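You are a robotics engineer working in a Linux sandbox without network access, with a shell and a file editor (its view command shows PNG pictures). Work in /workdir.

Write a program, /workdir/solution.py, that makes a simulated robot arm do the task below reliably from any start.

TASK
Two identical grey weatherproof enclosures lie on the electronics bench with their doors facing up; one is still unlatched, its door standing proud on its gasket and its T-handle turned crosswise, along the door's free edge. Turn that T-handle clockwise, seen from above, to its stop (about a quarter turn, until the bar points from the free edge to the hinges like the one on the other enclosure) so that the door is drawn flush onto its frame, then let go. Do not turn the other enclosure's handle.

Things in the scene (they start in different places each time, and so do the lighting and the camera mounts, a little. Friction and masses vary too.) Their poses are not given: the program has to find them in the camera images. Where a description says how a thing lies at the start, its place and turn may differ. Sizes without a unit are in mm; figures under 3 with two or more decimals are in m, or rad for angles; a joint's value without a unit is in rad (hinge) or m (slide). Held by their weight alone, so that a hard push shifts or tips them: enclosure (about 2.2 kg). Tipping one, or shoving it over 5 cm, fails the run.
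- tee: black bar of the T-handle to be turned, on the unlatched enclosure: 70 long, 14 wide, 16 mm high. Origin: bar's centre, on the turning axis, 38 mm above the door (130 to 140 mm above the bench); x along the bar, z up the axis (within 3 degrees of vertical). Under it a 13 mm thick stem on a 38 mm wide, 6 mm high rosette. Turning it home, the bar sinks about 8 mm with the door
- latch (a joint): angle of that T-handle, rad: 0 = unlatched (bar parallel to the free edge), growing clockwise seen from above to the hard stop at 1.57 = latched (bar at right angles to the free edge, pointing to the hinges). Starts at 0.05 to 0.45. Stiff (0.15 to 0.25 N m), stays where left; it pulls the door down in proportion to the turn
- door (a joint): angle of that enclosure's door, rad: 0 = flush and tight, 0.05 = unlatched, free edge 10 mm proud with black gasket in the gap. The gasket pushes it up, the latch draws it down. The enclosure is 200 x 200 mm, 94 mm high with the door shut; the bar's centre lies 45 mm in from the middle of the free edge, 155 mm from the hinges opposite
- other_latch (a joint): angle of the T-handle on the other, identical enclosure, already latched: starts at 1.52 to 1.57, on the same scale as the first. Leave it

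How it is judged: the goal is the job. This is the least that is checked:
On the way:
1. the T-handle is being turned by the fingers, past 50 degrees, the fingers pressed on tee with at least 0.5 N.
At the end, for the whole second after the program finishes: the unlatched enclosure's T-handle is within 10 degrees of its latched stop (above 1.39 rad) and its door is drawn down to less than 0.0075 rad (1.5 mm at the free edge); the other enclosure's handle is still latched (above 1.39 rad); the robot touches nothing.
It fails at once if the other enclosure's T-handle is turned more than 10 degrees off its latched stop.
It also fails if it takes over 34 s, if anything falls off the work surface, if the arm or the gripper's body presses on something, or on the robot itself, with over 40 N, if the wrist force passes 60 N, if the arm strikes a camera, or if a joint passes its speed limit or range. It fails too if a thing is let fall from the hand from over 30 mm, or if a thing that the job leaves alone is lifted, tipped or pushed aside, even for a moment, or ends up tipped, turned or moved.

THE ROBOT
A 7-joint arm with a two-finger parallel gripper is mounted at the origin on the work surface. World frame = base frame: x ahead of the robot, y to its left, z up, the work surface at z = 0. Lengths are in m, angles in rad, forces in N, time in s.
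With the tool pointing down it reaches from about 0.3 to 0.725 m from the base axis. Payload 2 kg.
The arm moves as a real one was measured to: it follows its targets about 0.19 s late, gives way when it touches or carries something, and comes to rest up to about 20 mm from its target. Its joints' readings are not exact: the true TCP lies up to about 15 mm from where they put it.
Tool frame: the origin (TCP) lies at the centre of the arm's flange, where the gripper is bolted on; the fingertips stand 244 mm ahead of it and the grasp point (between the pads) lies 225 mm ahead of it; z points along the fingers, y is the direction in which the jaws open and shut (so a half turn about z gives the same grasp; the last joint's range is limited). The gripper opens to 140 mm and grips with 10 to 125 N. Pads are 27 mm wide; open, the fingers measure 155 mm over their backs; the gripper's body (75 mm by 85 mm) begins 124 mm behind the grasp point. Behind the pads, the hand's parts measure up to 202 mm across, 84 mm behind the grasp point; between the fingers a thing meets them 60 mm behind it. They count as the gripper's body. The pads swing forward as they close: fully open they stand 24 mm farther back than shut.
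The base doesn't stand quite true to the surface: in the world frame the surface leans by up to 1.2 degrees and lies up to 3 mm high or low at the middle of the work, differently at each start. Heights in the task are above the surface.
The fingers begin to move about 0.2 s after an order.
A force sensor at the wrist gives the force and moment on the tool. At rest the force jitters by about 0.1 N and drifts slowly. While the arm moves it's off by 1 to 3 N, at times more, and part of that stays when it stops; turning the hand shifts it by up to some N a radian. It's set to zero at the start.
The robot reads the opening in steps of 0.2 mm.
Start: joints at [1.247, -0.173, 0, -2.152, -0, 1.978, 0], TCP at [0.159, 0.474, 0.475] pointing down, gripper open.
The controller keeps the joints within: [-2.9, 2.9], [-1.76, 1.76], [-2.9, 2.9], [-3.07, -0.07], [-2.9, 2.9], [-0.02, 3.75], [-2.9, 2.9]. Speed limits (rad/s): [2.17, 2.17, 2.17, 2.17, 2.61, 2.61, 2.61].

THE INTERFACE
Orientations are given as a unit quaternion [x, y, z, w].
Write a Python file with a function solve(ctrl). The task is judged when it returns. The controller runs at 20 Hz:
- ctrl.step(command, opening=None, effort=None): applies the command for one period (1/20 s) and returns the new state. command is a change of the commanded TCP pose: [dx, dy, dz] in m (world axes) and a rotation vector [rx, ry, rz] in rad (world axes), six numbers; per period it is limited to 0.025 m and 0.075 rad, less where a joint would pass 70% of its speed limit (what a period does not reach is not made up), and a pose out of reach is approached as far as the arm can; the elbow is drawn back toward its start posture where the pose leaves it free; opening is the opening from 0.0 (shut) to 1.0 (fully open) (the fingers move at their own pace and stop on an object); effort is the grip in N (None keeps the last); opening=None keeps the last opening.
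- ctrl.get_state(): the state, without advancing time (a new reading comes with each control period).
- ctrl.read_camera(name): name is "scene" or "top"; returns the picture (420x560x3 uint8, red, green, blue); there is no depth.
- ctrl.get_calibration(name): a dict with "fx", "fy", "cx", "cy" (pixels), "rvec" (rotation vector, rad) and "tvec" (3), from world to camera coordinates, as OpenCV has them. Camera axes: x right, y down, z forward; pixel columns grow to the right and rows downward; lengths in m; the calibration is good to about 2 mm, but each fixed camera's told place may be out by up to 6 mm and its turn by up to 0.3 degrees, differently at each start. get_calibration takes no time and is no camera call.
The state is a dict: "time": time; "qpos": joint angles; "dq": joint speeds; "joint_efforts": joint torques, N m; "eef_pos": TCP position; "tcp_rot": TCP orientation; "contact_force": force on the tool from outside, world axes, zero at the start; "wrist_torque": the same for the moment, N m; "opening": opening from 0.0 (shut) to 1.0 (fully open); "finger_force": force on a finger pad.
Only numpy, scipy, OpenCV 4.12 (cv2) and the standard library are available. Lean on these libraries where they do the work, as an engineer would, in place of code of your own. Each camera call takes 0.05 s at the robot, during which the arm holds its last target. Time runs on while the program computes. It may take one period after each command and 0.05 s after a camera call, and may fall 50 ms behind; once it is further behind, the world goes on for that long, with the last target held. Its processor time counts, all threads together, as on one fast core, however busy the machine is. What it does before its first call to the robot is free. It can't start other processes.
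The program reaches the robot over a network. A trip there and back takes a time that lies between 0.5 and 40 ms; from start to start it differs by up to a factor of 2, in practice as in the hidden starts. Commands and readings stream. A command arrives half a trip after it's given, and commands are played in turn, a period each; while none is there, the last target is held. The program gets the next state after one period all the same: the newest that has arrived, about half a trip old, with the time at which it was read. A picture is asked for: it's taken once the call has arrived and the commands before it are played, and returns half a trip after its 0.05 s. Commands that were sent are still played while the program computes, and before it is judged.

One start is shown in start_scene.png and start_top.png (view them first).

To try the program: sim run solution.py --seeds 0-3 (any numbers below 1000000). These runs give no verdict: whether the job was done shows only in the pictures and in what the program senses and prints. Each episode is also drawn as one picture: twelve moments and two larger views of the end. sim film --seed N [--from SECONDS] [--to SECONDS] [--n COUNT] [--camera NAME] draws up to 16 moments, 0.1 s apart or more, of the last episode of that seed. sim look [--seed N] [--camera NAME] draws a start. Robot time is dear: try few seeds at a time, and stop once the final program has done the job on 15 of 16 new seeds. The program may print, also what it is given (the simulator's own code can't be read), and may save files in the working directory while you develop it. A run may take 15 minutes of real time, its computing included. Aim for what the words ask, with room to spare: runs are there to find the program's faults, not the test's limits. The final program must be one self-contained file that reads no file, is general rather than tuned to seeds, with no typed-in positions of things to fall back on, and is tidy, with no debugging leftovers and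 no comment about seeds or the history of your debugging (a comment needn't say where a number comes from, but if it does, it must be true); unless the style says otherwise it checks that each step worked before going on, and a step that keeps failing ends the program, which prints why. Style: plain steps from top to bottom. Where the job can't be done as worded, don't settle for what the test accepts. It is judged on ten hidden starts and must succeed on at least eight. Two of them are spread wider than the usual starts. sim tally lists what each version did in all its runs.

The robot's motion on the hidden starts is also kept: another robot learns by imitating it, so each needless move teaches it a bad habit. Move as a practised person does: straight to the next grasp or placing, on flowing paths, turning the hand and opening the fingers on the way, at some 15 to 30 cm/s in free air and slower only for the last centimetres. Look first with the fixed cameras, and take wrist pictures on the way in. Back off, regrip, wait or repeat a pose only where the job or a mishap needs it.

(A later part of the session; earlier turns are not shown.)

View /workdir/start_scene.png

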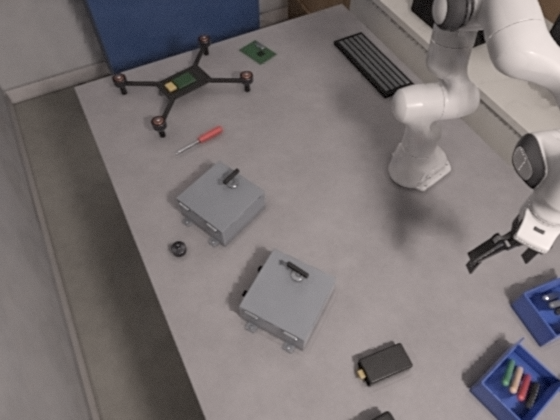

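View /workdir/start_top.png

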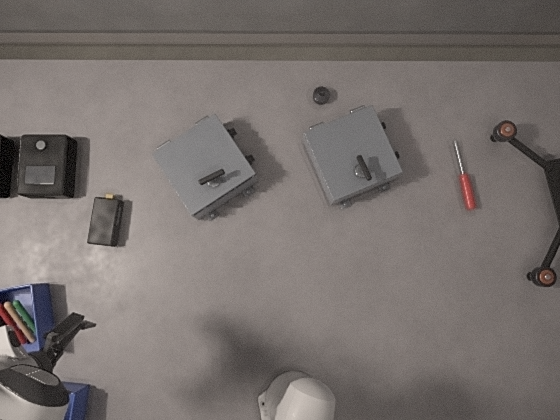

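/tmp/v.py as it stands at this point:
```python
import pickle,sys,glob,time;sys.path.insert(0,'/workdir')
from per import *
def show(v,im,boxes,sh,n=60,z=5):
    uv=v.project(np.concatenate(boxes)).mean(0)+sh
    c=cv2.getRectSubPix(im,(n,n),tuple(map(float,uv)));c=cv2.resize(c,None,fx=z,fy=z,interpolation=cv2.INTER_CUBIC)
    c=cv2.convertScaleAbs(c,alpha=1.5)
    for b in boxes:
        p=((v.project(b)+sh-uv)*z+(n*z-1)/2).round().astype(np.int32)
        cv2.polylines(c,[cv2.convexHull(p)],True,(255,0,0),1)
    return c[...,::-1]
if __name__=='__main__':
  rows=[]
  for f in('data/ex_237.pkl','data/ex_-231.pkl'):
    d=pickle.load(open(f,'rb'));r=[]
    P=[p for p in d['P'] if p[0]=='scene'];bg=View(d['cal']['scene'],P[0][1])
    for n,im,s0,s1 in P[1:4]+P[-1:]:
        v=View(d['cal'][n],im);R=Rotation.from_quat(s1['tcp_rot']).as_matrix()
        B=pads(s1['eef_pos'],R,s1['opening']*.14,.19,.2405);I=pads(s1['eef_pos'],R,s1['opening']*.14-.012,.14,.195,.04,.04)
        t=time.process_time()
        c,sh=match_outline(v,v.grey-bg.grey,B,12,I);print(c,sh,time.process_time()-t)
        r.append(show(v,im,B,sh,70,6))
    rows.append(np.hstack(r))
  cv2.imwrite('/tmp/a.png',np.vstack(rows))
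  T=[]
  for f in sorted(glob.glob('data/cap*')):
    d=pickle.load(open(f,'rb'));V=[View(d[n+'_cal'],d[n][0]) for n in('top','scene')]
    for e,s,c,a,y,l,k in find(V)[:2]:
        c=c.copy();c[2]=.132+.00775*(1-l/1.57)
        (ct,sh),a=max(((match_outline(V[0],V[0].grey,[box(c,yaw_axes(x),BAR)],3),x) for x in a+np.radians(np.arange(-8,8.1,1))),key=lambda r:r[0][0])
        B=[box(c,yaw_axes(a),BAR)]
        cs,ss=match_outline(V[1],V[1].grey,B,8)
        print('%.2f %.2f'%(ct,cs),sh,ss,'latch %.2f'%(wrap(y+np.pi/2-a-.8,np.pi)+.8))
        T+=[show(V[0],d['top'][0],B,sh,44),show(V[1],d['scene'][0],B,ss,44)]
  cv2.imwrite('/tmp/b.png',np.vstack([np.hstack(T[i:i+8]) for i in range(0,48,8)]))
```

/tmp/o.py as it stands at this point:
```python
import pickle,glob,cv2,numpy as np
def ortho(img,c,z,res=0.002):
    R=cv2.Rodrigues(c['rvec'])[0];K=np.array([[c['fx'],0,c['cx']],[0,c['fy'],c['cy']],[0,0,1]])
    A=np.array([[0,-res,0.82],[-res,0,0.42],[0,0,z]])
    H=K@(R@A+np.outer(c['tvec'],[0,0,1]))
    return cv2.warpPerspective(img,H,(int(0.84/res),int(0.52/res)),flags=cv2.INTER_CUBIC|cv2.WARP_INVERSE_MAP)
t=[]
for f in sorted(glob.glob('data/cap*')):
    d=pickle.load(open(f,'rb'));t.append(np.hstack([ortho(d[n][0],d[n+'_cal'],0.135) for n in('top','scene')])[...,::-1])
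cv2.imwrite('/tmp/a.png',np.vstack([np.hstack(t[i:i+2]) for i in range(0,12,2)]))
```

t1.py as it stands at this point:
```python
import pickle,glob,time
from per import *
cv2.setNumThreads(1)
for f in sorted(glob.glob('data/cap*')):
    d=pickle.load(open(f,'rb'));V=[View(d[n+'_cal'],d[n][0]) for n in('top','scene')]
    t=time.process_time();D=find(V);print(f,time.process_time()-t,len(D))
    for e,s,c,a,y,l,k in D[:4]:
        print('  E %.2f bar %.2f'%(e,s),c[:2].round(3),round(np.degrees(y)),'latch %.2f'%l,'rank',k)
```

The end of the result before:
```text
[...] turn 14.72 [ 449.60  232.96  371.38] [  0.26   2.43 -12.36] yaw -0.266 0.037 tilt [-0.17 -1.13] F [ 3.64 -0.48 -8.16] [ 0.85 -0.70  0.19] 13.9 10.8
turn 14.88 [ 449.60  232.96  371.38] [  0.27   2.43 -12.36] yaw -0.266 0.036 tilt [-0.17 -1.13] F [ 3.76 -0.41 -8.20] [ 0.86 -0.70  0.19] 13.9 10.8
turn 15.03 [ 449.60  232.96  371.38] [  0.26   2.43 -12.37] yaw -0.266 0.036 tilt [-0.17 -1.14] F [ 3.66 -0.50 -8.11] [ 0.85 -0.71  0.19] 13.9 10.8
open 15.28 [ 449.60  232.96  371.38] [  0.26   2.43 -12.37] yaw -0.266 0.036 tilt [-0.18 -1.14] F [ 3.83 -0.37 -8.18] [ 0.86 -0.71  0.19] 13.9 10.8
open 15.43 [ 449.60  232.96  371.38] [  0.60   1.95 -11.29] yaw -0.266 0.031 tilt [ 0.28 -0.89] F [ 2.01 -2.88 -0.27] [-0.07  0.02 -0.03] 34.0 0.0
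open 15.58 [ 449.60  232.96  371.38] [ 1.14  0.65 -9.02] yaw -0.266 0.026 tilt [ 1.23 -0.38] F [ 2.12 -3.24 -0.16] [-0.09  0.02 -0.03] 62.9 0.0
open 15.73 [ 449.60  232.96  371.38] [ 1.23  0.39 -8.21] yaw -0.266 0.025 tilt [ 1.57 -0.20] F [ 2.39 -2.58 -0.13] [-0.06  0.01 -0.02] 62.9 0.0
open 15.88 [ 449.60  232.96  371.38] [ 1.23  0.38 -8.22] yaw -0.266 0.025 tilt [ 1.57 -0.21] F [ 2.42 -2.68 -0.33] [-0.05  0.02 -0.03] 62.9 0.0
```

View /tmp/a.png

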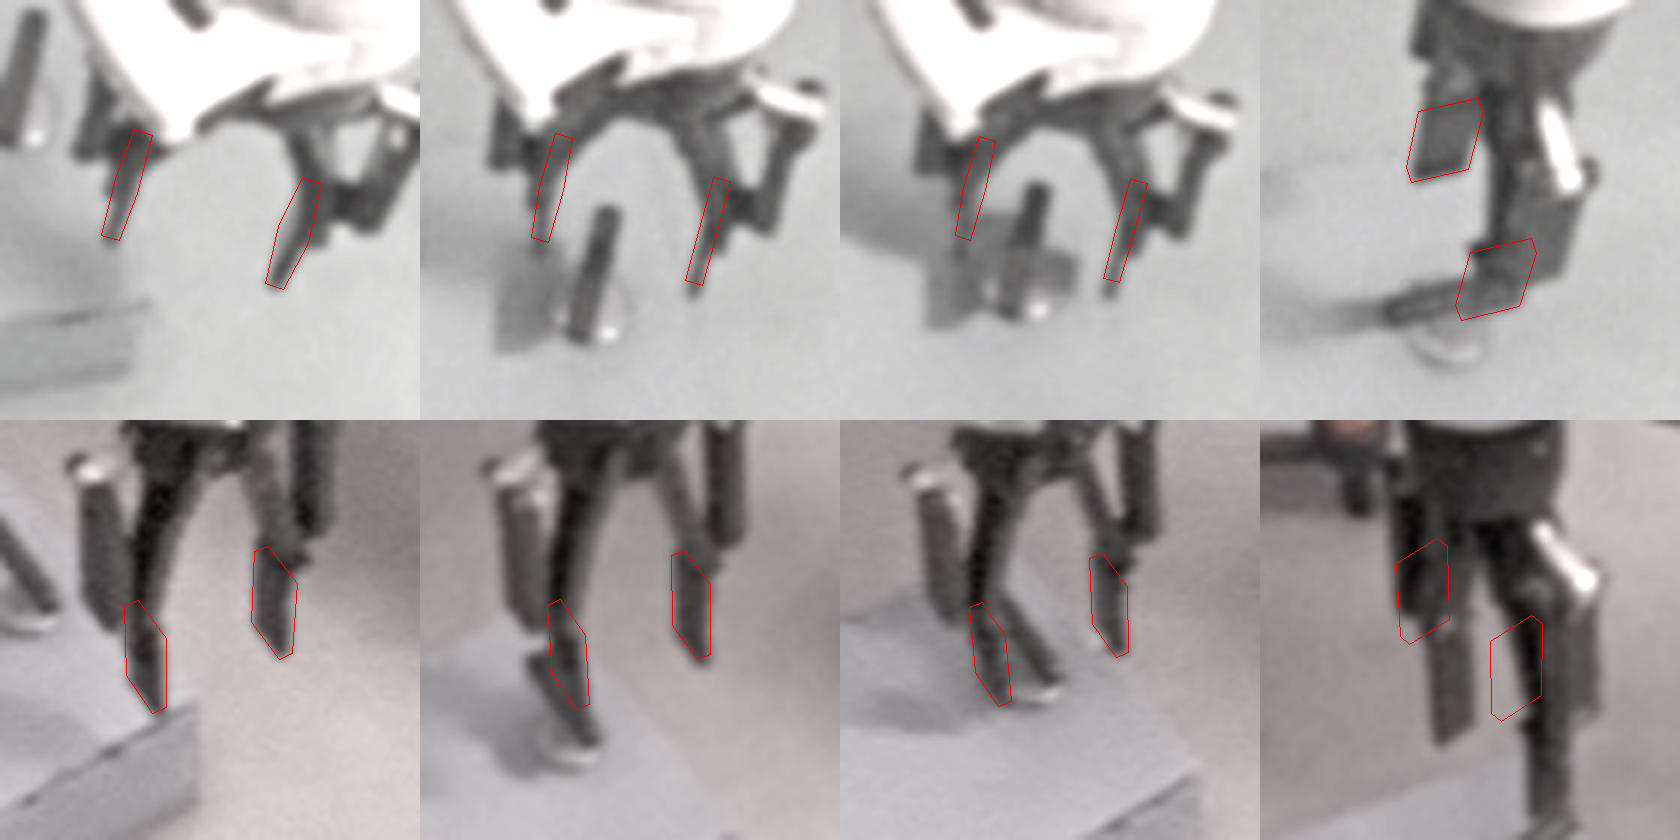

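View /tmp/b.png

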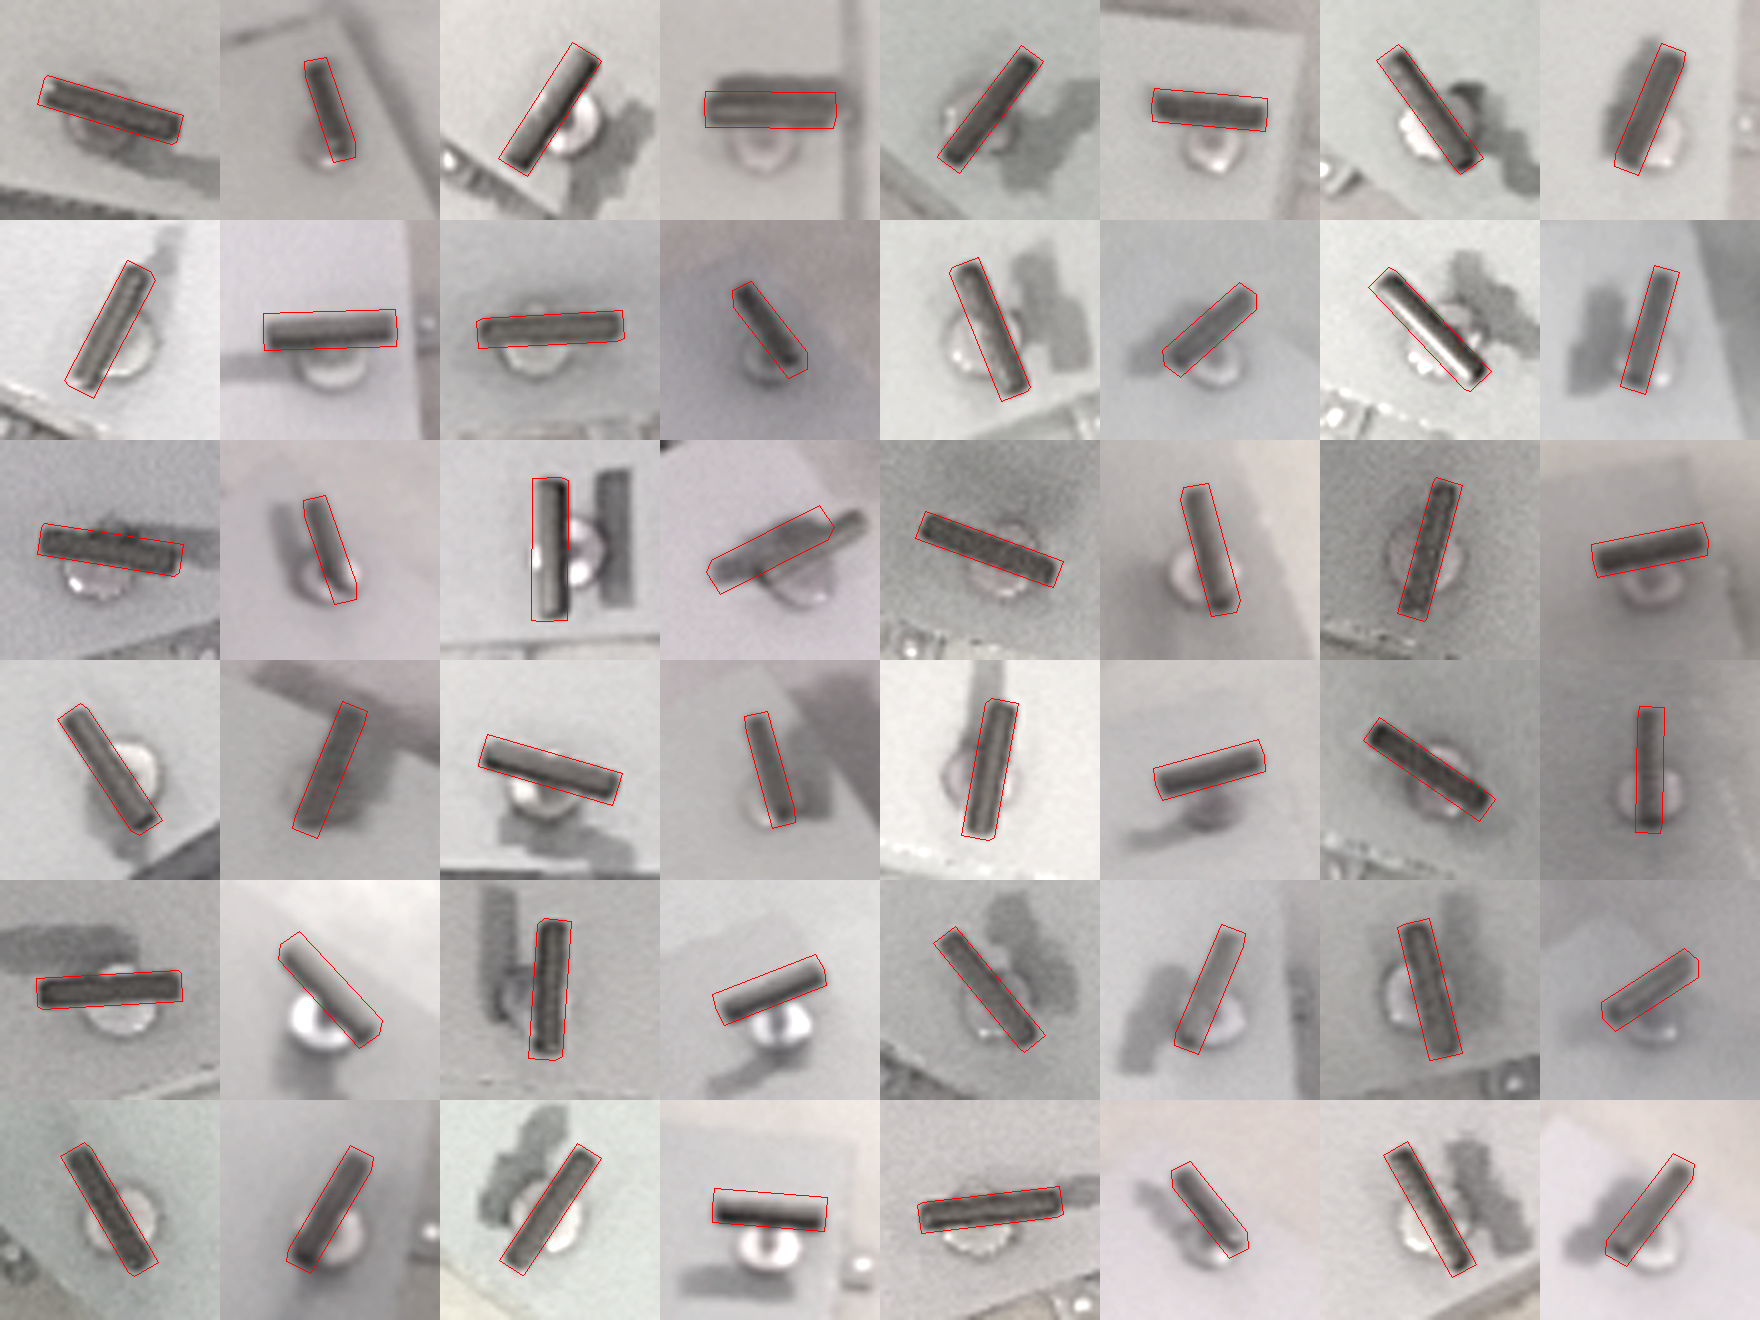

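```bash
cd /workdir; cat >> per.py <<'E'

def outline(view, corners, skip=()):
    px = view.project(corners).astype(np.float32)
    hull = cv2.convexHull(px, returnPoints=False).ravel()
    edges = [(px[i], px[j]) for i, j in zip(hull, np.roll(hull, -1)) if not (i in skip and j in skip)]
    return [(a, b) for a, b in edges if np.linalg.norm(b - a) > 1.5]

def edge_score(img, edges, shifts, dark):
    total = 0
    for a, b in edges:
        d = b - a
        length = np.linalg.norm(d)
        normal = np.array([d[1], -d[0]]) / length
        pts = shifts[:, None] + a + np.linspace(0.1, 0.9, int(min(length, 30)) + 1)[:, None] * d
        out, ins = (cv2.remap(img, (pts + s * normal).astype(np.float32), None, cv2.INTER_CUBIC).mean(1) for s in (1, -1))
        step = out - ins
        total = total + (np.sign(step) if dark else 1) * np.sqrt(abs(step))
    return total / len(edges)

def shift_grid(reach, step):
    g = np.arange(-reach, reach + step / 2, step)
    return np.stack(np.meshgrid(g, g), -1).reshape(-1, 2)

def best_shift(score, reach):
    at = np.zeros(2)
    for grid in (shift_grid(reach, 1.0), shift_grid(1.0, 0.25)):
        s = score(at + grid)
        at = at + grid[s.argmax()]
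    return s.max(), at

def door_corners(c, yaw, latch):
    lean = 0.05 * (1 - latch / 1.57)
    ax = Rotation.from_euler("ZY", [yaw, lean]).as_matrix()
    return c + np.array([[x, y, -0.038] for x in (HINGE - DOOR, HINGE) for y in (-DOOR / 2, DOOR / 2)]) @ ax.T
E
cat > /tmp/v2.py <<'E'
from v import *
rows=[]
for f in('data/ex_237.pkl','data/ex_-231.pkl'):
    d=pickle.load(open(f,'rb'));r=[]
    P=[p for p in d['P'] if p[0]=='scene'];bg=View(d['cal']['scene'],P[0][1])
    for n,im,s0,s1 in P[1:4]+P[-1:]:
        v=View(d['cal'][n],im);R=Rotation.from_quat(s1['tcp_rot']).as_matrix()
        B=pads(s1['eef_pos'],R,s1['opening']*.14,.21,.2405)
        t=time.process_time()
        E=sum((outline(v,b,(0,2,4,6)) for b in B),[])
        for img in (v.grey,v.grey-bg.grey):
            c,sh=best_shift(lambda s:edge_score(img,E,s,True),11);print('%.2f'%c,sh,end='  ')
        print(time.process_time()-t)
        r.append(show(v,im,B,sh,70,6))
    rows.append(np.hstack(r))
cv2.imwrite('/tmp/a.png',np.vstack(rows))
for f in sorted(glob.glob('data/cap*')):
    d=pickle.load(open(f,'rb'));V=[View(d[n+'_cal'],d[n][0]) for n in('top','scene')]
    for e,s,c,a,y,l,k in find(V)[:2]:
        c=c.copy();c[2]=.132+.00775*(1-l/1.57);t=time.process_time()
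        bar=lambda v,a:(lambda s:edge_score(v.grey,outline(v,box(c,yaw_axes(a),BAR)),s,True))
        door=lambda v,y:(lambda s:edge_score(v.grey,outline(v,door_corners(c,y,l)),s,False))
        (ct,sh),a=max(((best_shift(bar(V[0],x),3),x) for x in a+np.radians(np.arange(-8,8.1,1))),key=lambda r:r[0][0])
        (cd,sd),y=max(((best_shift(door(V[0],x),3),x) for x in y+np.radians(np.arange(-3,3.1,.5))),key=lambda r:r[0][0])
        print('top %.2f %.2f'%(ct,cd),sh,sd,'| scene',*['%.2f %s'%best_shift(g,8) for g in(bar(V[1],a),door(V[1],y),lambda s:bar(V[1],a)(s)+door(V[1],y)(s))],'latch %.2f'%(wrap(y+np.pi/2-a-.8,np.pi)+.8),'%.2f'%(time.process_time()-t))
E
python3 /tmp/v2.py
```

View /tmp/a.png

```text
0.60 [ 5.5 -1.5]  0.59 [ 5.25 -1.5 ]  0.004733667999999969
0.60 [ 5.5 -1.5]  0.58 [ 5.5 -1.5]  0.004282798000000088
0.56 [ 5.25 -1.25]  0.55 [ 5.25 -1.25]  0.003974138000000016
0.58 [ 5.25 -1.  ]  0.67 [ 5. -1.]  0.004178318000000014
0.78 [2.25 2.75]  0.80 [2.25 3.25]  0.004358067999999937
0.63 [ 1.  -3.5]  0.68 [1.75 3.  ]  0.004103527999999912
0.70 [1.75 4.  ]  0.70 [1.75 3.75]  0.003805837999999895
0.68 [1.75 4.25]  0.67 [1.75 4.  ]  0.004090788000000067
top 0.74 0.50 [-1.   -1.25] [-1.75 -1.  ] | scene 0.62 [0. 3.] 0.43 [-0.25  3.5 ] 1.04 [0.   3.25] latch 0.10 0.03
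top 0.82 0.51 [-2.25 -0.75] [-1.25 -1.25] | scene 0.52 [1.   2.75] 0.40 [1.  3.5] 0.90 [1. 3.] latch 1.53 0.03
top 0.77 0.60 [-0.5  0.5] [-1.   0.5] | scene 0.59 [3.75 1.5 ] 0.42 [3.75 2.75] 0.99 [3.75 2.25] latch 1.54 0.03
top 0.82 0.54 [-1.25  0.75] [-1.25  0.  ] | scene 0.58 [4.75 0.5 ] 0.47 [4.75 1.5 ] 1.02 [4.75 1.  ] latch 0.28 0.03
top 0.57 0.47 [-0.25  0.25] [-0.5  0.5] | scene 0.56 [-3.25  1.  ] 0.50 [-2.5   1.25] 1.06 [-3.    1.25] latch 1.47 0.03
top 0.69 0.49 [-0.25  0.25] [0.5 1.5] | scene 0.52 [-1.75  1.  ] 0.39 [-7.75  3.25] 0.90 [-2.25  0.25] latch 0.07 0.03
top 0.77 0.51 [-0.75  0.5 ] [-1.25  1.  ] | scene 0.51 [ 3.75 -1.75] 0.37 [ 4.75 -1.75] 0.86 [ 4.25 -1.75] latch 1.56 0.03
top 0.75 0.49 [-0.5  1. ] [-0.25  0.25] | scene 0.55 [ 4.5  -4.25] 0.44 [ 4.75 -3.25] 0.96 [ 4.5  -3.75] latch 0.43 0.03
top 0.72 0.51 [ 0.5  -0.25] [-0.5  -0.75] | scene 0.57 [-1.25  0.75] 0.41 [-3.5   1.75] 0.89 [-1.    0.25] latch 0.45 0.03
top 0.78 0.62 [-2.25 -0.25] [-3.   -1.25] | scene 0.47 [ 0.25 -0.25] 0.39 [0.75 1.  ] 0.82 [0.5  0.25] latch 1.48 0.03
top 0.71 0.35 [0.25 0.  ] [0.25 0.75] | scene 0.57 [-1.75  1.  ] 0.41 [-4.  2.] 0.94 [-2.    1.25] latch 0.12 0.03
top 0.67 0.43 [0.  0.5] [-0.25  3.25] | scene 0.58 [-1.25  1.  ] 0.35 [-0.5  1. ] 0.91 [-1.  1.] latch 1.54 0.03
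top 0.74 0.62 [ 0.5  -1.75] [ 0.75 -1.75] | scene 0.50 [ 0.75 -0.25] 0.49 [0.75 0.  ] 0.99 [0.75 0.  ] latch 1.49 0.03
top 0.79 0.56 [ 0.  -0.5] [ 0. -1.] | scene 0.56 [2.   0.75] 0.38 [2.   0.75] 0.94 [2.   0.75] latch 0.23 0.03
top 0.78 0.54 [0.5 0.5] [0.25 0.5 ] | scene 0.59 [-0.5  -1.25] 0.42 [-0.75 -0.25] 0.99 [-0.75 -0.75] latch 1.55 0.03
top 0.77 0.45 [0.5 0. ] [0.   1.75] | scene 0.54 [ 0.5  -0.25] 0.40 [-1.    0.75] 0.87 [0.   0.25] latch 0.27 0.03
top 0.82 0.57 [0.25 0.25] [0.75 1.5 ] | scene 0.54 [-1.    0.25] 0.43 [-3.25  3.25] 0.90 [-0.75  0.25] latch 0.24 0.03
top 0.73 0.48 [1.5  0.25] [ 1.5 -1.5] | scene 0.55 [-1.5  -0.25] 0.45 [-3.  1.] 0.95 [-2.5  0.5] latch 1.57 0.03
top 0.68 0.43 [0.25 1.25] [1.  2.5] | scene 0.47 [1.75 0.75] 0.40 [1.25 0.75] 0.87 [1.5  0.75] latch 0.47 0.03
top 0.71 0.46 [-0.5   0.25] [-0.5   0.75] | scene 0.44 [-0.25  1.75] 0.32 [1. 2.] 0.75 [0.75 1.75] latch 1.58 0.03
top 0.73 0.43 [0.   1.25] [0.25 1.5 ] | scene 0.62 [-0.5  0.5] 0.41 [-2.  0.] 0.97 [-0.5   0.25] latch 0.30 0.03
top 0.80 0.53 [0.25 0.25] [0.   1.25] | scene 0.62 [-1.25 -0.25] 0.40 [-3.5  0. ] 1.00 [-1.    0.25] latch 1.54 0.03
top 0.79 0.48 [ 0.25 -0.5 ] [0.75 1.5 ] | scene 0.56 [ 3.   -0.25] 0.44 [0.5 2.5] 0.96 [3.25 0.  ] latch 0.22 0.03
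top 0.73 0.52 [-0.5  0. ] [-0.75  0.25] | scene 0.54 [3.5 0. ] 0.40 [4.25 0.25] 0.93 [3.75 0.25] latch 1.51 0.03
```

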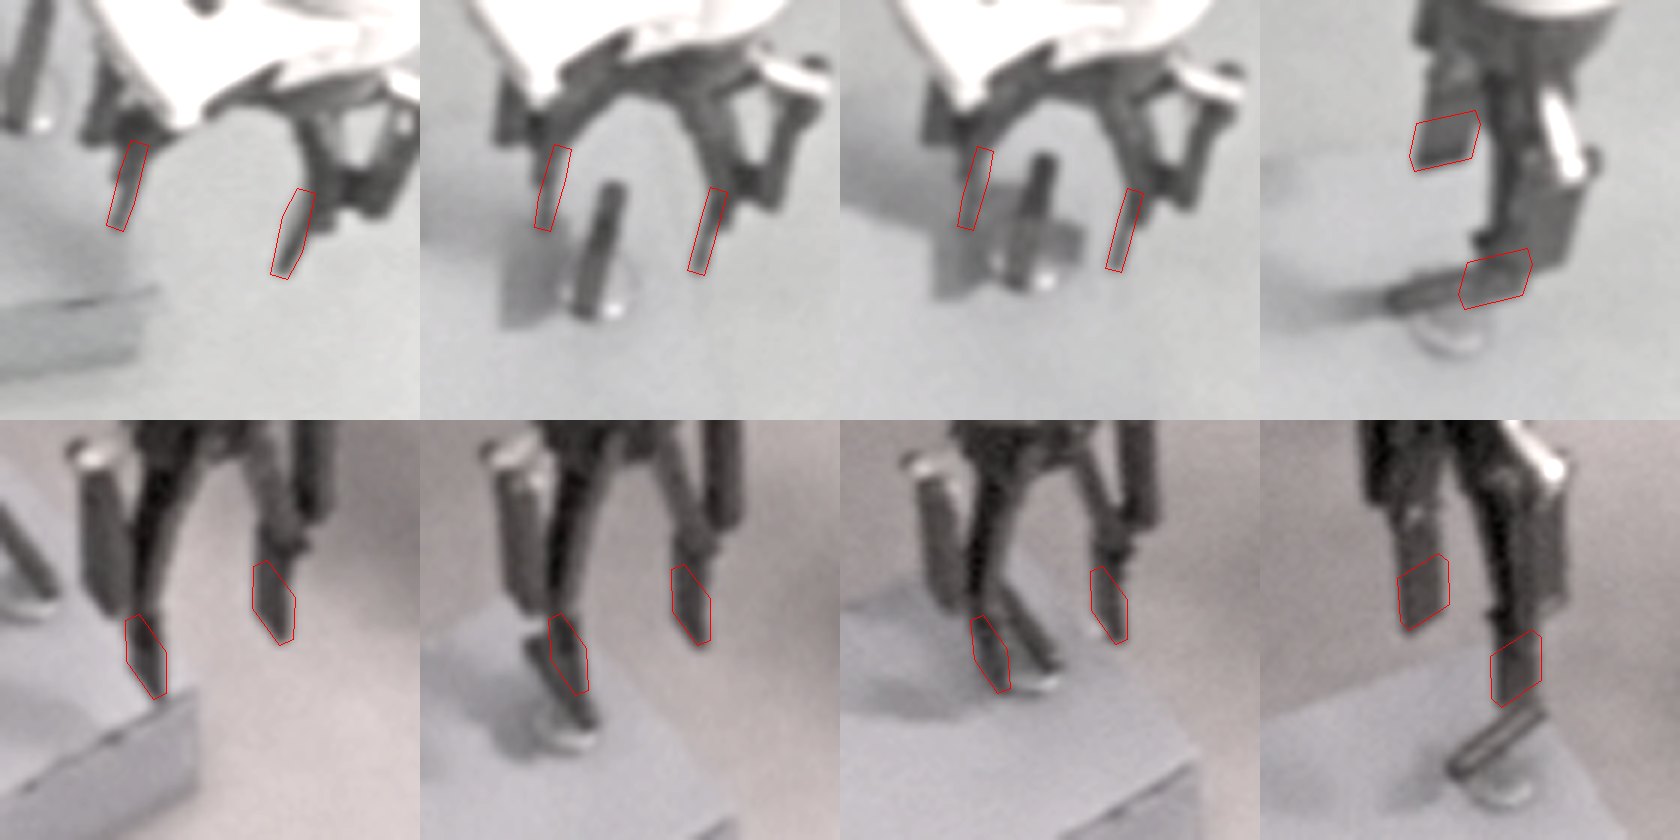

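```bash
cd /workdir; cat > solution.py <<'E'
"""Latch the unlatched enclosure by turning its T-handle clockwise to the stop.

Both handles are found with the fixed cameras. On the way in the scene camera
shows where the fingertips really are, which corrects the aim. The bar is then
turned with a yielding wrist until the stop is felt.
"""
from collections import deque
from dataclasses import dataclass

import cv2
import numpy as np
from scipy.optimize import least_squares
from scipy.spatial.transform import Rotation

# Enclosure (m, rad)
BAR_SIZE = np.array([0.070, 0.014, 0.016])
DOOR_SIZE = 0.200
DOOR_HEIGHT = 0.094         # shut
BAR_ABOVE_DOOR = 0.038
BAR_TO_HINGE = 0.155
DOOR_AJAR = 0.05            # door angle with the latch at 0
LATCHED = 1.57

# Robot (m, s)
DT = 0.05
LAG_STEPS = 4               # the arm follows this many periods late
STROKE = 0.140
GRASP_DEPTH = 0.225         # flange to grasp point
GAP = 0.064                 # jaw opening on the way in and out
TIP_DEPTH = 0.2405          # flange to fingertips at that opening
PAD_END = np.array([0.027, 0.0075, 0.030])   # the part of a pad that stands clear of the linkage
INNER_REACH = 0.35

# Motion (m, s, rad, N)
SPEED = 0.28
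ACCELERATION = 0.7
CLEARANCE = 0.075           # height above the bar for travelling
TURN_RATE = 1.0
CREEP_RATE = 0.15
GRIP_FORCE = 20.0
BUMP_FORCE = 6.0
STOP_TORQUE = 0.12          # rise above the latch's own friction, N m
JAM_TORQUE = 0.7
TRIES = 3

UP = np.array([0.0, 0.0, 1.0])


class StepFailed(Exception):
    """A step did not have the result it should have."""


def unit(yaw):
    return np.stack([np.cos(yaw), np.sin(yaw), np.zeros_like(yaw)], axis=-1)


def wrap(angle, period=2 * np.pi):
    return (angle + period / 2) % period - period / 2


def ease(fraction):
    u = np.clip(fraction, 0.0, 1.0)
    return u * u * (3 - 2 * u)


def box_corners(centre, rotation, size):
    """The eight corners of a box; those at even indices lie on its -z face."""
    signs = np.array([[x, y, z] for x in (-1, 1) for y in (-1, 1) for z in (-1, 1)])
    return centre + rotation.apply(signs * size / 2)


def door_lean(latch):
    return DOOR_AJAR * np.clip(1 - latch / LATCHED, 0.0, 1.0)


def bar_height(latch):
    return DOOR_HEIGHT + BAR_ABOVE_DOOR + BAR_TO_HINGE * door_lean(latch)


@dataclass
class Handle:
    centre: np.ndarray      # of the bar
    bar_yaw: float
    hinge_yaw: float        # direction from the bar to the hinges

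    @property
    def latch(self):
        return LATCHED - np.pi / 4 - wrap(self.bar_yaw - self.hinge_yaw - np.pi / 4, np.pi)

    def door_tilt(self, latch):
        return Rotation.from_rotvec(door_lean(latch) * unit(self.hinge_yaw + np.pi / 2))

    def travel(self, latch):
        """How far the bar's centre moves with the door if the handle is turned to this angle."""
        from_hinge = BAR_ABOVE_DOOR * UP - BAR_TO_HINGE * unit(self.hinge_yaw)
        return self.door_tilt(latch).apply(from_hinge) - self.door_tilt(self.latch).apply(from_hinge)

    def bar_corners(self):
        return box_corners(self.centre, Rotation.from_rotvec(self.bar_yaw * UP), BAR_SIZE)

    def door_corners(self):
        corners = [[x, y, -BAR_ABOVE_DOOR] for x in (BAR_TO_HINGE - DOOR_SIZE, BAR_TO_HINGE)
                   for y in (-DOOR_SIZE / 2, DOOR_SIZE / 2)]
        pose = self.door_tilt(self.latch) * Rotation.from_rotvec(self.hinge_yaw * UP)
        return self.centre + pose.apply(corners)


# ---------------------------------------------------------------- seeing

class View:
    """One picture, in log brightness, with the geometry of its camera."""

    def __init__(self, ctrl, name):
        cal = ctrl.get_calibration(name)
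        intrinsics = np.array([[cal["fx"], 0, cal["cx"]], [0, cal["fy"], cal["cy"]], [0, 0, 1]])
        rotation = Rotation.from_rotvec(cal["rvec"]).as_matrix()
        self.matrix = intrinsics @ np.column_stack([rotation, cal["tvec"]])
        self.colour = np.log(ctrl.read_camera(name).astype(np.float32) + 8)
        self.grey = cv2.transform(self.colour, np.full((1, 3), 1 / 3))

    def project(self, points):
        p = points @ self.matrix[:, :3].T + self.matrix[:, 3]
        return p[..., :2] / p[..., 2:]

    def back_project(self, pixel, height):
        plane = self.matrix @ np.array([[1, 0, 0], [0, 1, 0], [0, 0, height], [0, 0, 1]])
        x, y, w = np.linalg.solve(plane, [*pixel, 1])
        return np.array([x / w, y / w, height])

    def outline(self, corners, hidden=()):
        """Edges of a convex body's silhouette, without those that join two hidden corners."""
        px = self.project(corners).astype(np.float32)
        hull = cv2.convexHull(px, returnPoints=False).ravel()
        return [(px[i], px[j]) for i, j in zip(hull, np.roll(hull, -1))
                if not (i in hidden and j in hidden) and np.linalg.norm(px[j] - px[i]) > 1.5]


def edge_score(image, edges, shifts, dark_inside):
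    """How well the image shows the edges at each pixel shift; short edges count as much as long."""
    total = 0
    for a, b in edges:
        length = np.linalg.norm(b - a)
        outward = np.array([b[1] - a[1], a[0] - b[0]]) / length
        line = shifts[:, None] + a + np.linspace(0.1, 0.9, int(min(length, 30)) + 1)[:, None] * (b - a)
        outside, inside = (cv2.remap(image, (line + side * outward).astype(np.float32), None,
                                     cv2.INTER_CUBIC).mean(axis=1) for side in (1, -1))
        step = outside - inside
        total = total + np.sqrt(abs(step)) * (np.sign(step) if dark_inside else 1)
    return total / len(edges)


def match_outline(image, edges, reach, dark_inside=True):
    """Best score of the edges within reach pixels, and the shift that gives it."""
    shift = np.zeros(2)
    for steps in (np.arange(-reach, reach + 1), np.linspace(-1, 1, 9)):
        shifts = shift + np.stack(np.meshgrid(steps, steps), axis=-1).reshape(-1, 2)
        scores = edge_score(image, edges, shifts, dark_inside)
        shift = shifts[scores.argmax()]
    return scores.max(), shift


def dark_bars(view, count=20):
    """Centres and yaws of the most bar-like dark marks within the arm's reach."""
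    cell, half = 0.003, 200
    middle = np.array([0.5, 0.0, bar_height(LATCHED / 2)])
    smooth = cv2.GaussianBlur(view.grey, (0, 0), 0.8)
    darkness = cv2.morphologyEx(smooth, cv2.MORPH_CLOSE, np.ones((19, 19), np.uint8)) - view.grey
    marks = []
    for yaw in np.radians(np.arange(0, 180, 7.5)):
        along, across = cell * unit(yaw), cell * unit(yaw + np.pi / 2)
        corner = middle - half * (along + across)
        to_image = view.matrix @ np.vstack([np.column_stack([across, along, corner]), [0, 0, 1]])
        plan = cv2.warpPerspective(darkness, to_image, (2 * half + 1, 2 * half + 1),
                                   flags=cv2.INTER_LINEAR | cv2.WARP_INVERSE_MAP)
        half_bar = cv2.blur(plan, (3, 11))
        both_halves = np.minimum(np.roll(half_bar, 6, 0), np.roll(half_bar, -6, 0))
        around = sum(np.roll(half_bar, n, axis) for n, axis in ((18, 0), (-18, 0), (5, 1), (-5, 1)))
        score = both_halves - around / 4
        peaks = np.argwhere((score == cv2.dilate(score, np.ones((9, 9), np.uint8))) & (score > 0.12))
        points = corner + peaks @ np.array([along, across])
        reachable = (points[:, 0] > 0.25) & (np.hypot(points[:, 0], points[:, 1]) < 0.8)
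        marks += [(s, p, yaw) for s, p in zip(score[tuple(peaks[reachable].T)], points[reachable])]
    bars = []
    for _, point, yaw in sorted(marks, key=lambda mark: -mark[0]):
        if all(np.linalg.norm(point - other) > 0.02 for other, _ in bars):
            bars.append((point, yaw))
        if len(bars) == count:
            break
    return bars


def door_evidence(view, bar_centre, hinge_yaws):
    """For each hinge direction: strength of a door's four edges, less the clutter inside them."""
    def sample(image, points):
        px = view.project(points).astype(np.float32)
        values = cv2.remap(image, px.reshape(len(px), -1, 2), None, cv2.INTER_LINEAR,
                           borderMode=cv2.BORDER_REPLICATE)
        return values.reshape(px.shape[:-1] + image.shape[2:])

    sides = hinge_yaws[:, None] + np.arange(4) * np.pi / 2
    outward, along = unit(sides)[:, :, None, None], unit(sides + np.pi / 2)[:, :, None, None]
    middle = bar_centre - BAR_ABOVE_DOOR * UP + (BAR_TO_HINGE - DOOR_SIZE / 2) * outward[:, :1]
    offsets = DOOR_SIZE / 2 + np.linspace(-0.015, 0.015, 13)[:, None, None]
    rim = sample(view.colour, middle + outward * offsets + along * np.linspace(-0.09, 0.09, 24)[:, None])
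    thirds = rim.reshape(rim.shape[:3] + (3, -1, 3)).mean(axis=4)
    steps = np.linalg.norm(thirds[:, :, 2:] - thirds[:, :, :-2], axis=-1)
    edges = np.sqrt(steps).mean(axis=-1).max(axis=-1).mean(axis=-1)
    face = sample(view.grey, middle + outward[:, :1] * np.linspace(0.0, 0.08, 6)[:, None, None]
                  + along[:, :1] * np.linspace(-0.08, 0.08, 10)[:, None])
    return edges - face.reshape(len(face), -1).std(axis=1)


def refine(handle, top):
    """The same handle with its bar and door outlines fitted to the top view."""
    def fit(h, corners, dark_inside):
        return *match_outline(top.grey, top.outline(corners), 3, dark_inside), h

    turned = [Handle(handle.centre, handle.bar_yaw + d, handle.hinge_yaw) for d in np.radians(np.arange(-8, 9))]
    _, shift, handle = max((fit(h, h.bar_corners(), True) for h in turned), key=lambda f: f[0])
    centre = top.back_project(top.project(handle.centre) + shift, bar_height(handle.latch))
    turned = [Handle(centre, handle.bar_yaw, handle.hinge_yaw + d) for d in np.radians(np.linspace(-3, 3, 13))]
    return max((fit(h, h.door_corners(), False) for h in turned), key=lambda f: f[0])[2]


def find_handles(top, scene):
    """Up to two dark bars that each stand on a door, the less latched one first."""
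    hinge_yaws = np.radians(np.arange(-180.0, 180.0, 3.0))
    candidates = []
    for centre, bar_yaw in dark_bars(top):
        evidence = sum(door_evidence(view, centre, hinge_yaws) for view in (top, scene))
        candidates.append((evidence.max(), Handle(centre, bar_yaw, hinge_yaws[evidence.argmax()])))
    handles = []
    for evidence, handle in sorted(candidates, key=lambda c: -c[0]):
        middle = handle.door_corners().mean(axis=0)
        apart = all(np.linalg.norm(middle - h.door_corners().mean(axis=0)) > 0.9 * DOOR_SIZE for h in handles)
        if evidence > 0.55 and apart and len(handles) < 2:
            handles.append(refine(handle, top))
    return sorted(handles, key=lambda h: h.latch)


def find_unlatched(ctrl):
    """The handle to turn, and the scene view that shows it with the hand still out of the way."""
    for _ in range(TRIES):
        top, scene = View(ctrl, "top"), View(ctrl, "scene")
        handles = find_handles(top, scene)
        if len(handles) == 2 and handles[0].latch < 1.1 and handles[1].latch > 1.3:
            return handles[0], scene
    raise StepFailed("the cameras do not show one unlatched and one latched enclosure")


def sight_fingers(arm, handle, first_view):
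    """Offset from the bar's estimated centre to where the joints must put the grasp point.

    Bar and fingertips are found with the same camera, so that its calibration error cancels.
    Along its line of sight the top view and the bar's known height decide.
    """
    before = arm.state
    view = View(arm.ctrl, "scene")
    after = arm.catch_up()
    share = np.clip(1 - DT / max(after["time"] - before["time"], DT), 0, 1)
    flange = (1 - share) * np.asarray(before["eef_pos"]) + share * np.asarray(after["eef_pos"])
    rotation = Rotation.from_quat([before["tcp_rot"], after["tcp_rot"]]).mean([1 - share, share])
    edges = []
    for side in (-1, 1):
        pad = [0, side * (after["opening"] * STROKE + PAD_END[1]) / 2, TIP_DEPTH - PAD_END[2] / 2]
        edges += view.outline(box_corners(flange + rotation.apply(pad), rotation, PAD_END), hidden=(0, 2, 4, 6))
    finger_score, finger_shift = match_outline(view.grey - first_view.grey, edges, 10)
    bar_score, bar_shift = match_outline(first_view.grey, view.outline(handle.bar_corners()), 8)
    if min(finger_score, bar_score) < 0.33:
        print("fingertips or bar unclear in the scene view: aiming by the top view alone")
        return np.zeros(3)
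    pixel = view.project(handle.centre) + bar_shift - finger_shift

    def misfit(offset):
        return np.r_[(view.project(handle.centre + offset) - pixel) / 0.7, offset / [0.007, 0.007, 0.005]]

    return least_squares(misfit, np.zeros(3), method="lm").x


# ---------------------------------------------------------------- moving

def hand_down(yaw):
    return Rotation.from_euler("xz", [np.pi, yaw])


class Arm:
    """Steers the grasp point, with trims that make up for where the arm falls short."""

    def __init__(self, ctrl):
        self.ctrl = ctrl
        self.state = ctrl.get_state()
        self.sent_flange, self.sent_rotation = np.array(self.state["eef_pos"]), self.rotation
        self.targets = deque([(self.point, self.rotation)] * (LAG_STEPS + 1), maxlen=LAG_STEPS + 1)
        self.shift_trim, self.turn_trim = np.zeros(3), np.zeros(3)
        self.tare()

    @property
    def rotation(self):
        return Rotation.from_quat(self.state["tcp_rot"])

    @property
    def point(self):
        return self.state["eef_pos"] + self.rotation.apply(GRASP_DEPTH * UP)

    @property
    def yaw(self):
        x, y, _ = self.rotation.apply([1, 0, 0])
        return np.arctan2(y, x)

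    @property
    def gap(self):
        return self.state["opening"] * STROKE

    @property
    def force(self):
        return self.state["contact_force"] - self.force_zero

    @property
    def moment(self):
        return self.state["wrist_torque"] - self.moment_zero

    def tare(self):
        self.force_zero = np.array(self.state["contact_force"])
        self.moment_zero = np.array(self.state["wrist_torque"])

    def catch_up(self):
        """Take in the time for which the last target was held during a camera call."""
        state = self.ctrl.get_state()
        self.targets.extend([self.targets[-1]] * round((state["time"] - self.state["time"]) / DT))
        self.state = state
        return state

    def step(self, point, rotation, gap=None):
        self.targets.append((point, rotation))
        rotation = Rotation.from_rotvec(self.turn_trim) * rotation
        move = point + self.shift_trim - rotation.apply(GRASP_DEPTH * UP) - self.sent_flange
        turn = (rotation * self.sent_rotation.inv()).as_rotvec()
        move /= max(1.0, np.linalg.norm(move) / 0.025)
        turn /= max(1.0, np.linalg.norm(turn) / 0.075)
        self.sent_flange += move
        self.sent_rotation = Rotation.from_rotvec(turn) * self.sent_rotation
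        self.state = self.ctrl.step(np.r_[move, turn], None if gap is None else gap / STROKE, GRIP_FORCE)

    def step_free(self, point, rotation, gap=None):
        """One period in free air: the trims remove what the arm's lag does not explain."""
        self.step(point, rotation, gap)
        due_point, due_rotation = self.targets[0]
        self.shift_trim = np.clip(self.shift_trim + 3.0 * DT * (due_point - self.point), -0.04, 0.04)
        turn_error = (due_rotation * self.rotation.inv()).as_rotvec()
        self.turn_trim = np.clip(self.turn_trim + 1.5 * DT * turn_error, -0.06, 0.06)

    def step_yielding(self, point, rotation, gap=None):
        """One period on the handle: the hand gives way so that it does not drag the enclosure.

        The sideways push is taken from the wrist moments, which drift less than the forces.
        """
        self.step(point, rotation, gap)
        push = np.array([-self.moment[1] / GRASP_DEPTH, self.moment[0] / GRASP_DEPTH, self.force[2]])
        slack = np.array([0.4, 0.4, 1.5])
        self.shift_trim += DT * np.clip(0.003 * (push - np.clip(push, -slack, slack)), -0.03, 0.03)


def path_onto(start, goal):
    """Points of a path that runs over the goal and bends down onto it, and the distance left at each."""
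    corner = goal + CLEARANCE * UP
    run = np.linalg.norm(corner - start)
    bend_start = corner + (start - corner) * min(1.0, 0.08 / max(run, 1e-6))
    u = np.linspace(0, 1, 40)[:, None]
    line = start + u * (bend_start - start)
    outward = line * [1, 1, 0]
    radius = np.linalg.norm(outward, axis=1, keepdims=True)
    line += max(0.0, INNER_REACH - radius.min()) * np.sin(np.pi * u) ** 2 * outward / radius
    bend = (1 - u) ** 2 * bend_start + 2 * u * (1 - u) * corner + u ** 2 * (goal + 0.03 * UP)
    points = np.vstack([line, bend[1:], goal])[::-1]
    return points, np.r_[0, np.cumsum(np.linalg.norm(np.diff(points, axis=0), axis=1))]


def grasp_yaw(arm, handle):
    """Of the two ways to take the bar, the nearer one that leaves the last joint room to turn."""
    bearing = np.arctan2(handle.centre[1], handle.centre[0])
    sweep = LATCHED - handle.latch + 0.3
    options = handle.bar_yaw + np.pi * np.arange(-2, 3)
    options = [yaw for yaw in options if -2.7 < bearing - yaw < 2.7 - sweep]
    return min(options, key=lambda yaw: abs(yaw - arm.yaw))


def reach_bar(arm, handle, first_view):
    """One sweep that ends with the open fingers either side of the bar."""
    start, start_rotation = arm.targets[-1]
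    start_yaw, end_yaw = arm.yaw, grasp_yaw(arm, handle)
    tilt = handle.door_tilt(handle.latch).as_rotvec()
    points, distances = path_onto(start, handle.centre)
    left, speed = distances[-1], 0.0
    turning_run = max(left - 0.10, 0.02)
    top_speed = min(SPEED, turning_run / max(abs(end_yaw - start_yaw), 1e-6))
    aim, sighted_steps, settling_steps = None, 0, 0
    arm.tare()
    while settling_steps < 30:
        speed = min(speed + ACCELERATION * DT, top_speed if left > 0.10 else SPEED, 0.03 + 1.7 * left)
        left = max(left - speed * DT, 0.0)
        share = ease((distances[-1] - left) / turning_run)
        rotation = Rotation.from_rotvec(share * tilt) * hand_down(start_yaw + share * (end_yaw - start_yaw))
        point = np.array([np.interp(left, distances, axis) for axis in points.T])
        if aim is not None:
            sighted_steps += 1
            point += aim * ease(sighted_steps / 8)
        arm.step_free(point, rotation, GAP)
        if arm.force[2] > BUMP_FORCE:
            raise StepFailed("the fingers met something on the way to the bar")
        if aim is None and left < 0.075:
            aim = sight_fingers(arm, handle, first_view)
        if left == 0:
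            settling_steps += 1
            if np.linalg.norm(point - arm.point) < (0.004 if settling_steps < 10 else 0.008):
                return
    raise StepFailed("the hand did not arrive at the bar")


def holds_bar(arm):
    return abs(arm.gap - BAR_SIZE[1]) < 0.005 and arm.state["finger_force"] > 3.0


def grip_bar(arm):
    point, rotation = arm.targets[-1]
    for _ in range(LAG_STEPS):      # the hand comes to rest before the fingers start to move
        arm.step_free(point, rotation, 0.0)
    arm.tare()
    held_steps = 0
    for _ in range(30):
        arm.step_yielding(point, rotation)
        held_steps = held_steps + 1 if holds_bar(arm) else 0
        if held_steps == 2:
            return
    raise StepFailed(f"the fingers closed to {arm.gap * 1000:.0f} mm, not on the bar")


def turn_to_stop(arm, handle):
    """Turn clockwise, following the door down, and creep the last degrees until the stop is felt."""
    start = arm.targets[-1][0]
    stop_yaw = arm.yaw + wrap(handle.hinge_yaw - arm.yaw + np.pi / 4, np.pi) - np.pi / 4
    left, rate = arm.yaw - stop_yaw, 0.0
    torques = []

    def step(gap=None):
        latch = LATCHED - left
        arm.step_yielding(start + handle.travel(latch), handle.door_tilt(latch) * hand_down(stop_yaw + left), gap)

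    while left > -0.3:
        rate = min(rate + 3.0 * DT, TURN_RATE, max(CREEP_RATE, 3.5 * left))
        left -= rate * DT
        step()
        torques.append(arm.moment[2])
        short = wrap(arm.yaw - stop_yaw)
        at_stop = short < 0.12 and torques[-1] > np.percentile(torques, 70) + STOP_TORQUE
        if at_stop or torques[-1] > JAM_TORQUE or abs(arm.gap - BAR_SIZE[1]) > 0.008:
            break
    left = short        # take the twist out of the wrist
    step(GAP)
    if not at_stop:
        moved = handle.travel(LATCHED - short)
        handle.centre, handle.bar_yaw = handle.centre + moved, stop_yaw + short
        raise StepFailed(f"the turn ended {np.degrees(short):.0f} degrees before the expected stop, "
                         f"at {torques[-1]:.2f} N m")
    print(f"stop felt {np.degrees(short):.1f} degrees before its expected place, at {torques[-1]:.2f} N m")


def let_go(arm):
    """Open the fingers, then lift them clear."""
    point, rotation = arm.targets[-1]
    for _ in range(30):
        if arm.gap > 0.03:
            break
        arm.step_yielding(point, rotation, GAP)
    else:
        raise StepFailed("the fingers do not open")
    steps = 14
    for i in range(1, steps + LAG_STEPS + 1):
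        arm.step(point + CLEARANCE * ease(i / steps) * UP, rotation)
    if arm.point[2] < point[2] + CLEARANCE / 2:
        raise StepFailed("the hand did not lift clear of the handle")


def latch_enclosure(ctrl):
    handle, first_view = find_unlatched(ctrl)
    arm = Arm(ctrl)
    for _ in range(TRIES):
        try:
            reach_bar(arm, handle, first_view)
            grip_bar(arm)
            turn_to_stop(arm, handle)
        except StepFailed as reason:
            print(f"backing off: {reason}")
            let_go(arm)
        else:
            let_go(arm)
            return
    raise StepFailed(f"the handle was not turned home in {TRIES} tries")


def solve(ctrl):
    try:
        latch_enclosure(ctrl)
    except StepFailed as reason:
        print(f"stopped: {reason}")
E
cat > t2.py <<'E'
import pickle,glob,time,solution as S,numpy as np,cv2
cv2.setNumThreads(1)
class C:
    def __init__(s,d):s.d=d
    def get_calibration(s,n):return s.d[n+'_cal']
    def read_camera(s,n):return s.d[n][0]
for f in sorted(glob.glob('data/cap*')):
    c=C(pickle.load(open(f,'rb')));t=time.process_time();V=[S.View(c,n) for n in('top','scene')]
    H=S.find_handles(*V);t=time.process_time()-t
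    y=np.radians(np.arange(-180,180,3.))
    E=[(sum(S.door_evidence(v,p,y) for v in V).max(),k) for k,(p,a) in enumerate(S.dark_bars(V[0]))]
    print('%.2f'%t,[(h.centre.round(3).tolist(),round(np.degrees(h.hinge_yaw),1).item(),round(h.latch,2).item()) for h in H],['%.2f/%d'%e for e in sorted(E)[::-1][:4]])
E
python3 t2.py
cat > tail.py <<'E'

import pickle, time as _t
_solve=solve; _sf=sight_fingers; _mo=match_outline; _fu=find_unlatched
LOG=dict(L=[],P=[],M=[])
class Proxy:
    def __init__(s,c): s.c=c
    def __getattr__(s,n): return getattr(s.c,n)
    def step(s,cmd,o=None,e=None):
        st=s.c.step(cmd,o,e); a=LOG.get('arm')
        LOG['L'].append((st,a.targets[-1][0].copy(),a.shift_trim.copy(),a.turn_trim.copy(),o)); return st
    def read_camera(s,n):
        s0=s.c.get_state(); im=s.c.read_camera(n); LOG['P'].append((n,im,s0,s.c.get_state())); return im
_A=Arm
class Arm(_A):
    def __init__(s,c): _A.__init__(s,c); LOG['arm']=s
def match_outline(image,edges,reach,dark_inside=True):
    r=_mo(image,edges,reach,dark_inside)
    if reach>3: print('  match',reach,'%.2f'%r[0],r[1])
    return r
def sight_fingers(arm,h,v):
    r=_sf(arm,h,v); print('  aim',(r*1e3).round(1)); LOG['aim']=r; return r
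def find_unlatched(c):
    h,v=_fu(c); LOG['h']=(h.centre,h.bar_yaw,h.hinge_yaw,h.latch); LOG['hv']=h,v
    print('  bar',h.centre.round(3),'hinge %.0f latch %.2f'%(np.degrees(h.hinge_yaw),h.latch)); return h,v
def solve(ctrl):
    p=Proxy(ctrl); _solve(p); arm=LOG['arm']; h,v=LOG.pop('hv'); print('  done at',arm.state['time'])
    if TOUCH:
        pt,R=arm.targets[-1]; aim=LOG['aim']
        for i in range(6): arm.step(pt,R)
        sight_fingers(arm,h,v); LOG['aim']=aim; arm.tare()
        for i in range(200):
            pt=pt-UP*(0.005 if i<14 else 0.001); arm.step_free(pt,R)
            if i==22: arm.tare()
            if arm.force[2]>3: break
        tip=arm.point[2]-(TIP_DEPTH-GRASP_DEPTH); print('  TOUCH z err %.1f aim z %.1f'%((tip-DOOR_HEIGHT)*1e3,aim[2]*1e3))
        for i in range(12): arm.step(pt+UP*.006*i,R)
    LOG.pop('arm'); LOG['cal']={n:ctrl.get_calibration(n) for n in('top','scene')}
    pickle.dump(LOG,open('/workdir/data/run_%d_%d.pkl'%tuple((LOG['h'][0][:2]*1e3).astype(int)),'wb'))
E

```

```text
0.55 [([0.408, -0.121, 0.139], -10.0, 0.1), ([0.502, 0.252, 0.132], -33.5, 1.53)] ['1.07/7', '1.00/1', '0.58/2', '0.53/15']
0.48 [([0.539, 0.25, 0.138], -37.0, 0.29), ([0.513, -0.089, 0.132], -39.0, 1.54)] ['1.12/6', '1.10/5', '0.51/13', '0.46/0']
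0.57 [([0.433, -0.23, 0.139], 6.0, 0.05), ([0.619, 0.189, 0.133], -26.5, 1.47)] ['1.18/1', '0.94/2', '0.44/7', '0.36/4']
0.46 [([0.451, 0.239, 0.138], -21.5, 0.43), ([0.516, -0.111, 0.132], 20.0, 1.56)] ['1.06/2', '1.01/0', '0.66/16', '0.48/9']
0.55 [([0.5, -0.128, 0.138], 15.0, 0.45), ([0.408, 0.314, 0.132], 0.0, 1.48)] ['1.17/0', '1.07/7', '0.75/6', '0.73/8']
0.49 [([0.463, 0.276, 0.139], -14.0, 0.1), ([0.49, -0.078, 0.132], -16.5, 1.53)] ['0.85/2', '0.84/4', '0.59/8', '0.46/14']
0.54 [([0.538, -0.057, 0.139], 0.0, 0.24), ([0.492, 0.296, 0.132], 34.0, 1.49)] ['1.22/5', '1.10/0', '0.57/4', '0.51/12']
0.54 [([0.508, 0.212, 0.138], -18.0, 0.26), ([0.499, -0.188, 0.132], -11.5, 1.56)] ['1.08/1', '0.94/0', '0.38/4', '0.38/12']
0.52 [([0.47, 0.192, 0.139], 19.0, 0.24), ([0.571, -0.223, 0.132], -5.0, 1.57)] ['1.15/3', '1.01/5', '0.62/13', '0.62/14']
0.52 [([0.573, 0.203, 0.138], -26.0, 0.42), ([0.46, -0.211, 0.132], 14.5, 1.58)] ['1.03/5', '0.97/6', '0.49/3', '0.47/13']
0.53 [([0.507, 0.265, 0.138], -42.0, 0.3), ([0.417, -0.063, 0.132], -36.5, 1.54)] ['1.09/0', '1.06/3', '0.63/16', '0.63/15']
0.42 [([0.48, -0.193, 0.139], 17.5, 0.22), ([0.496, 0.117, 0.132], 25.5, 1.51)] ['1.12/4', '1.02/3', '0.67/13', '0.49/10']
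```

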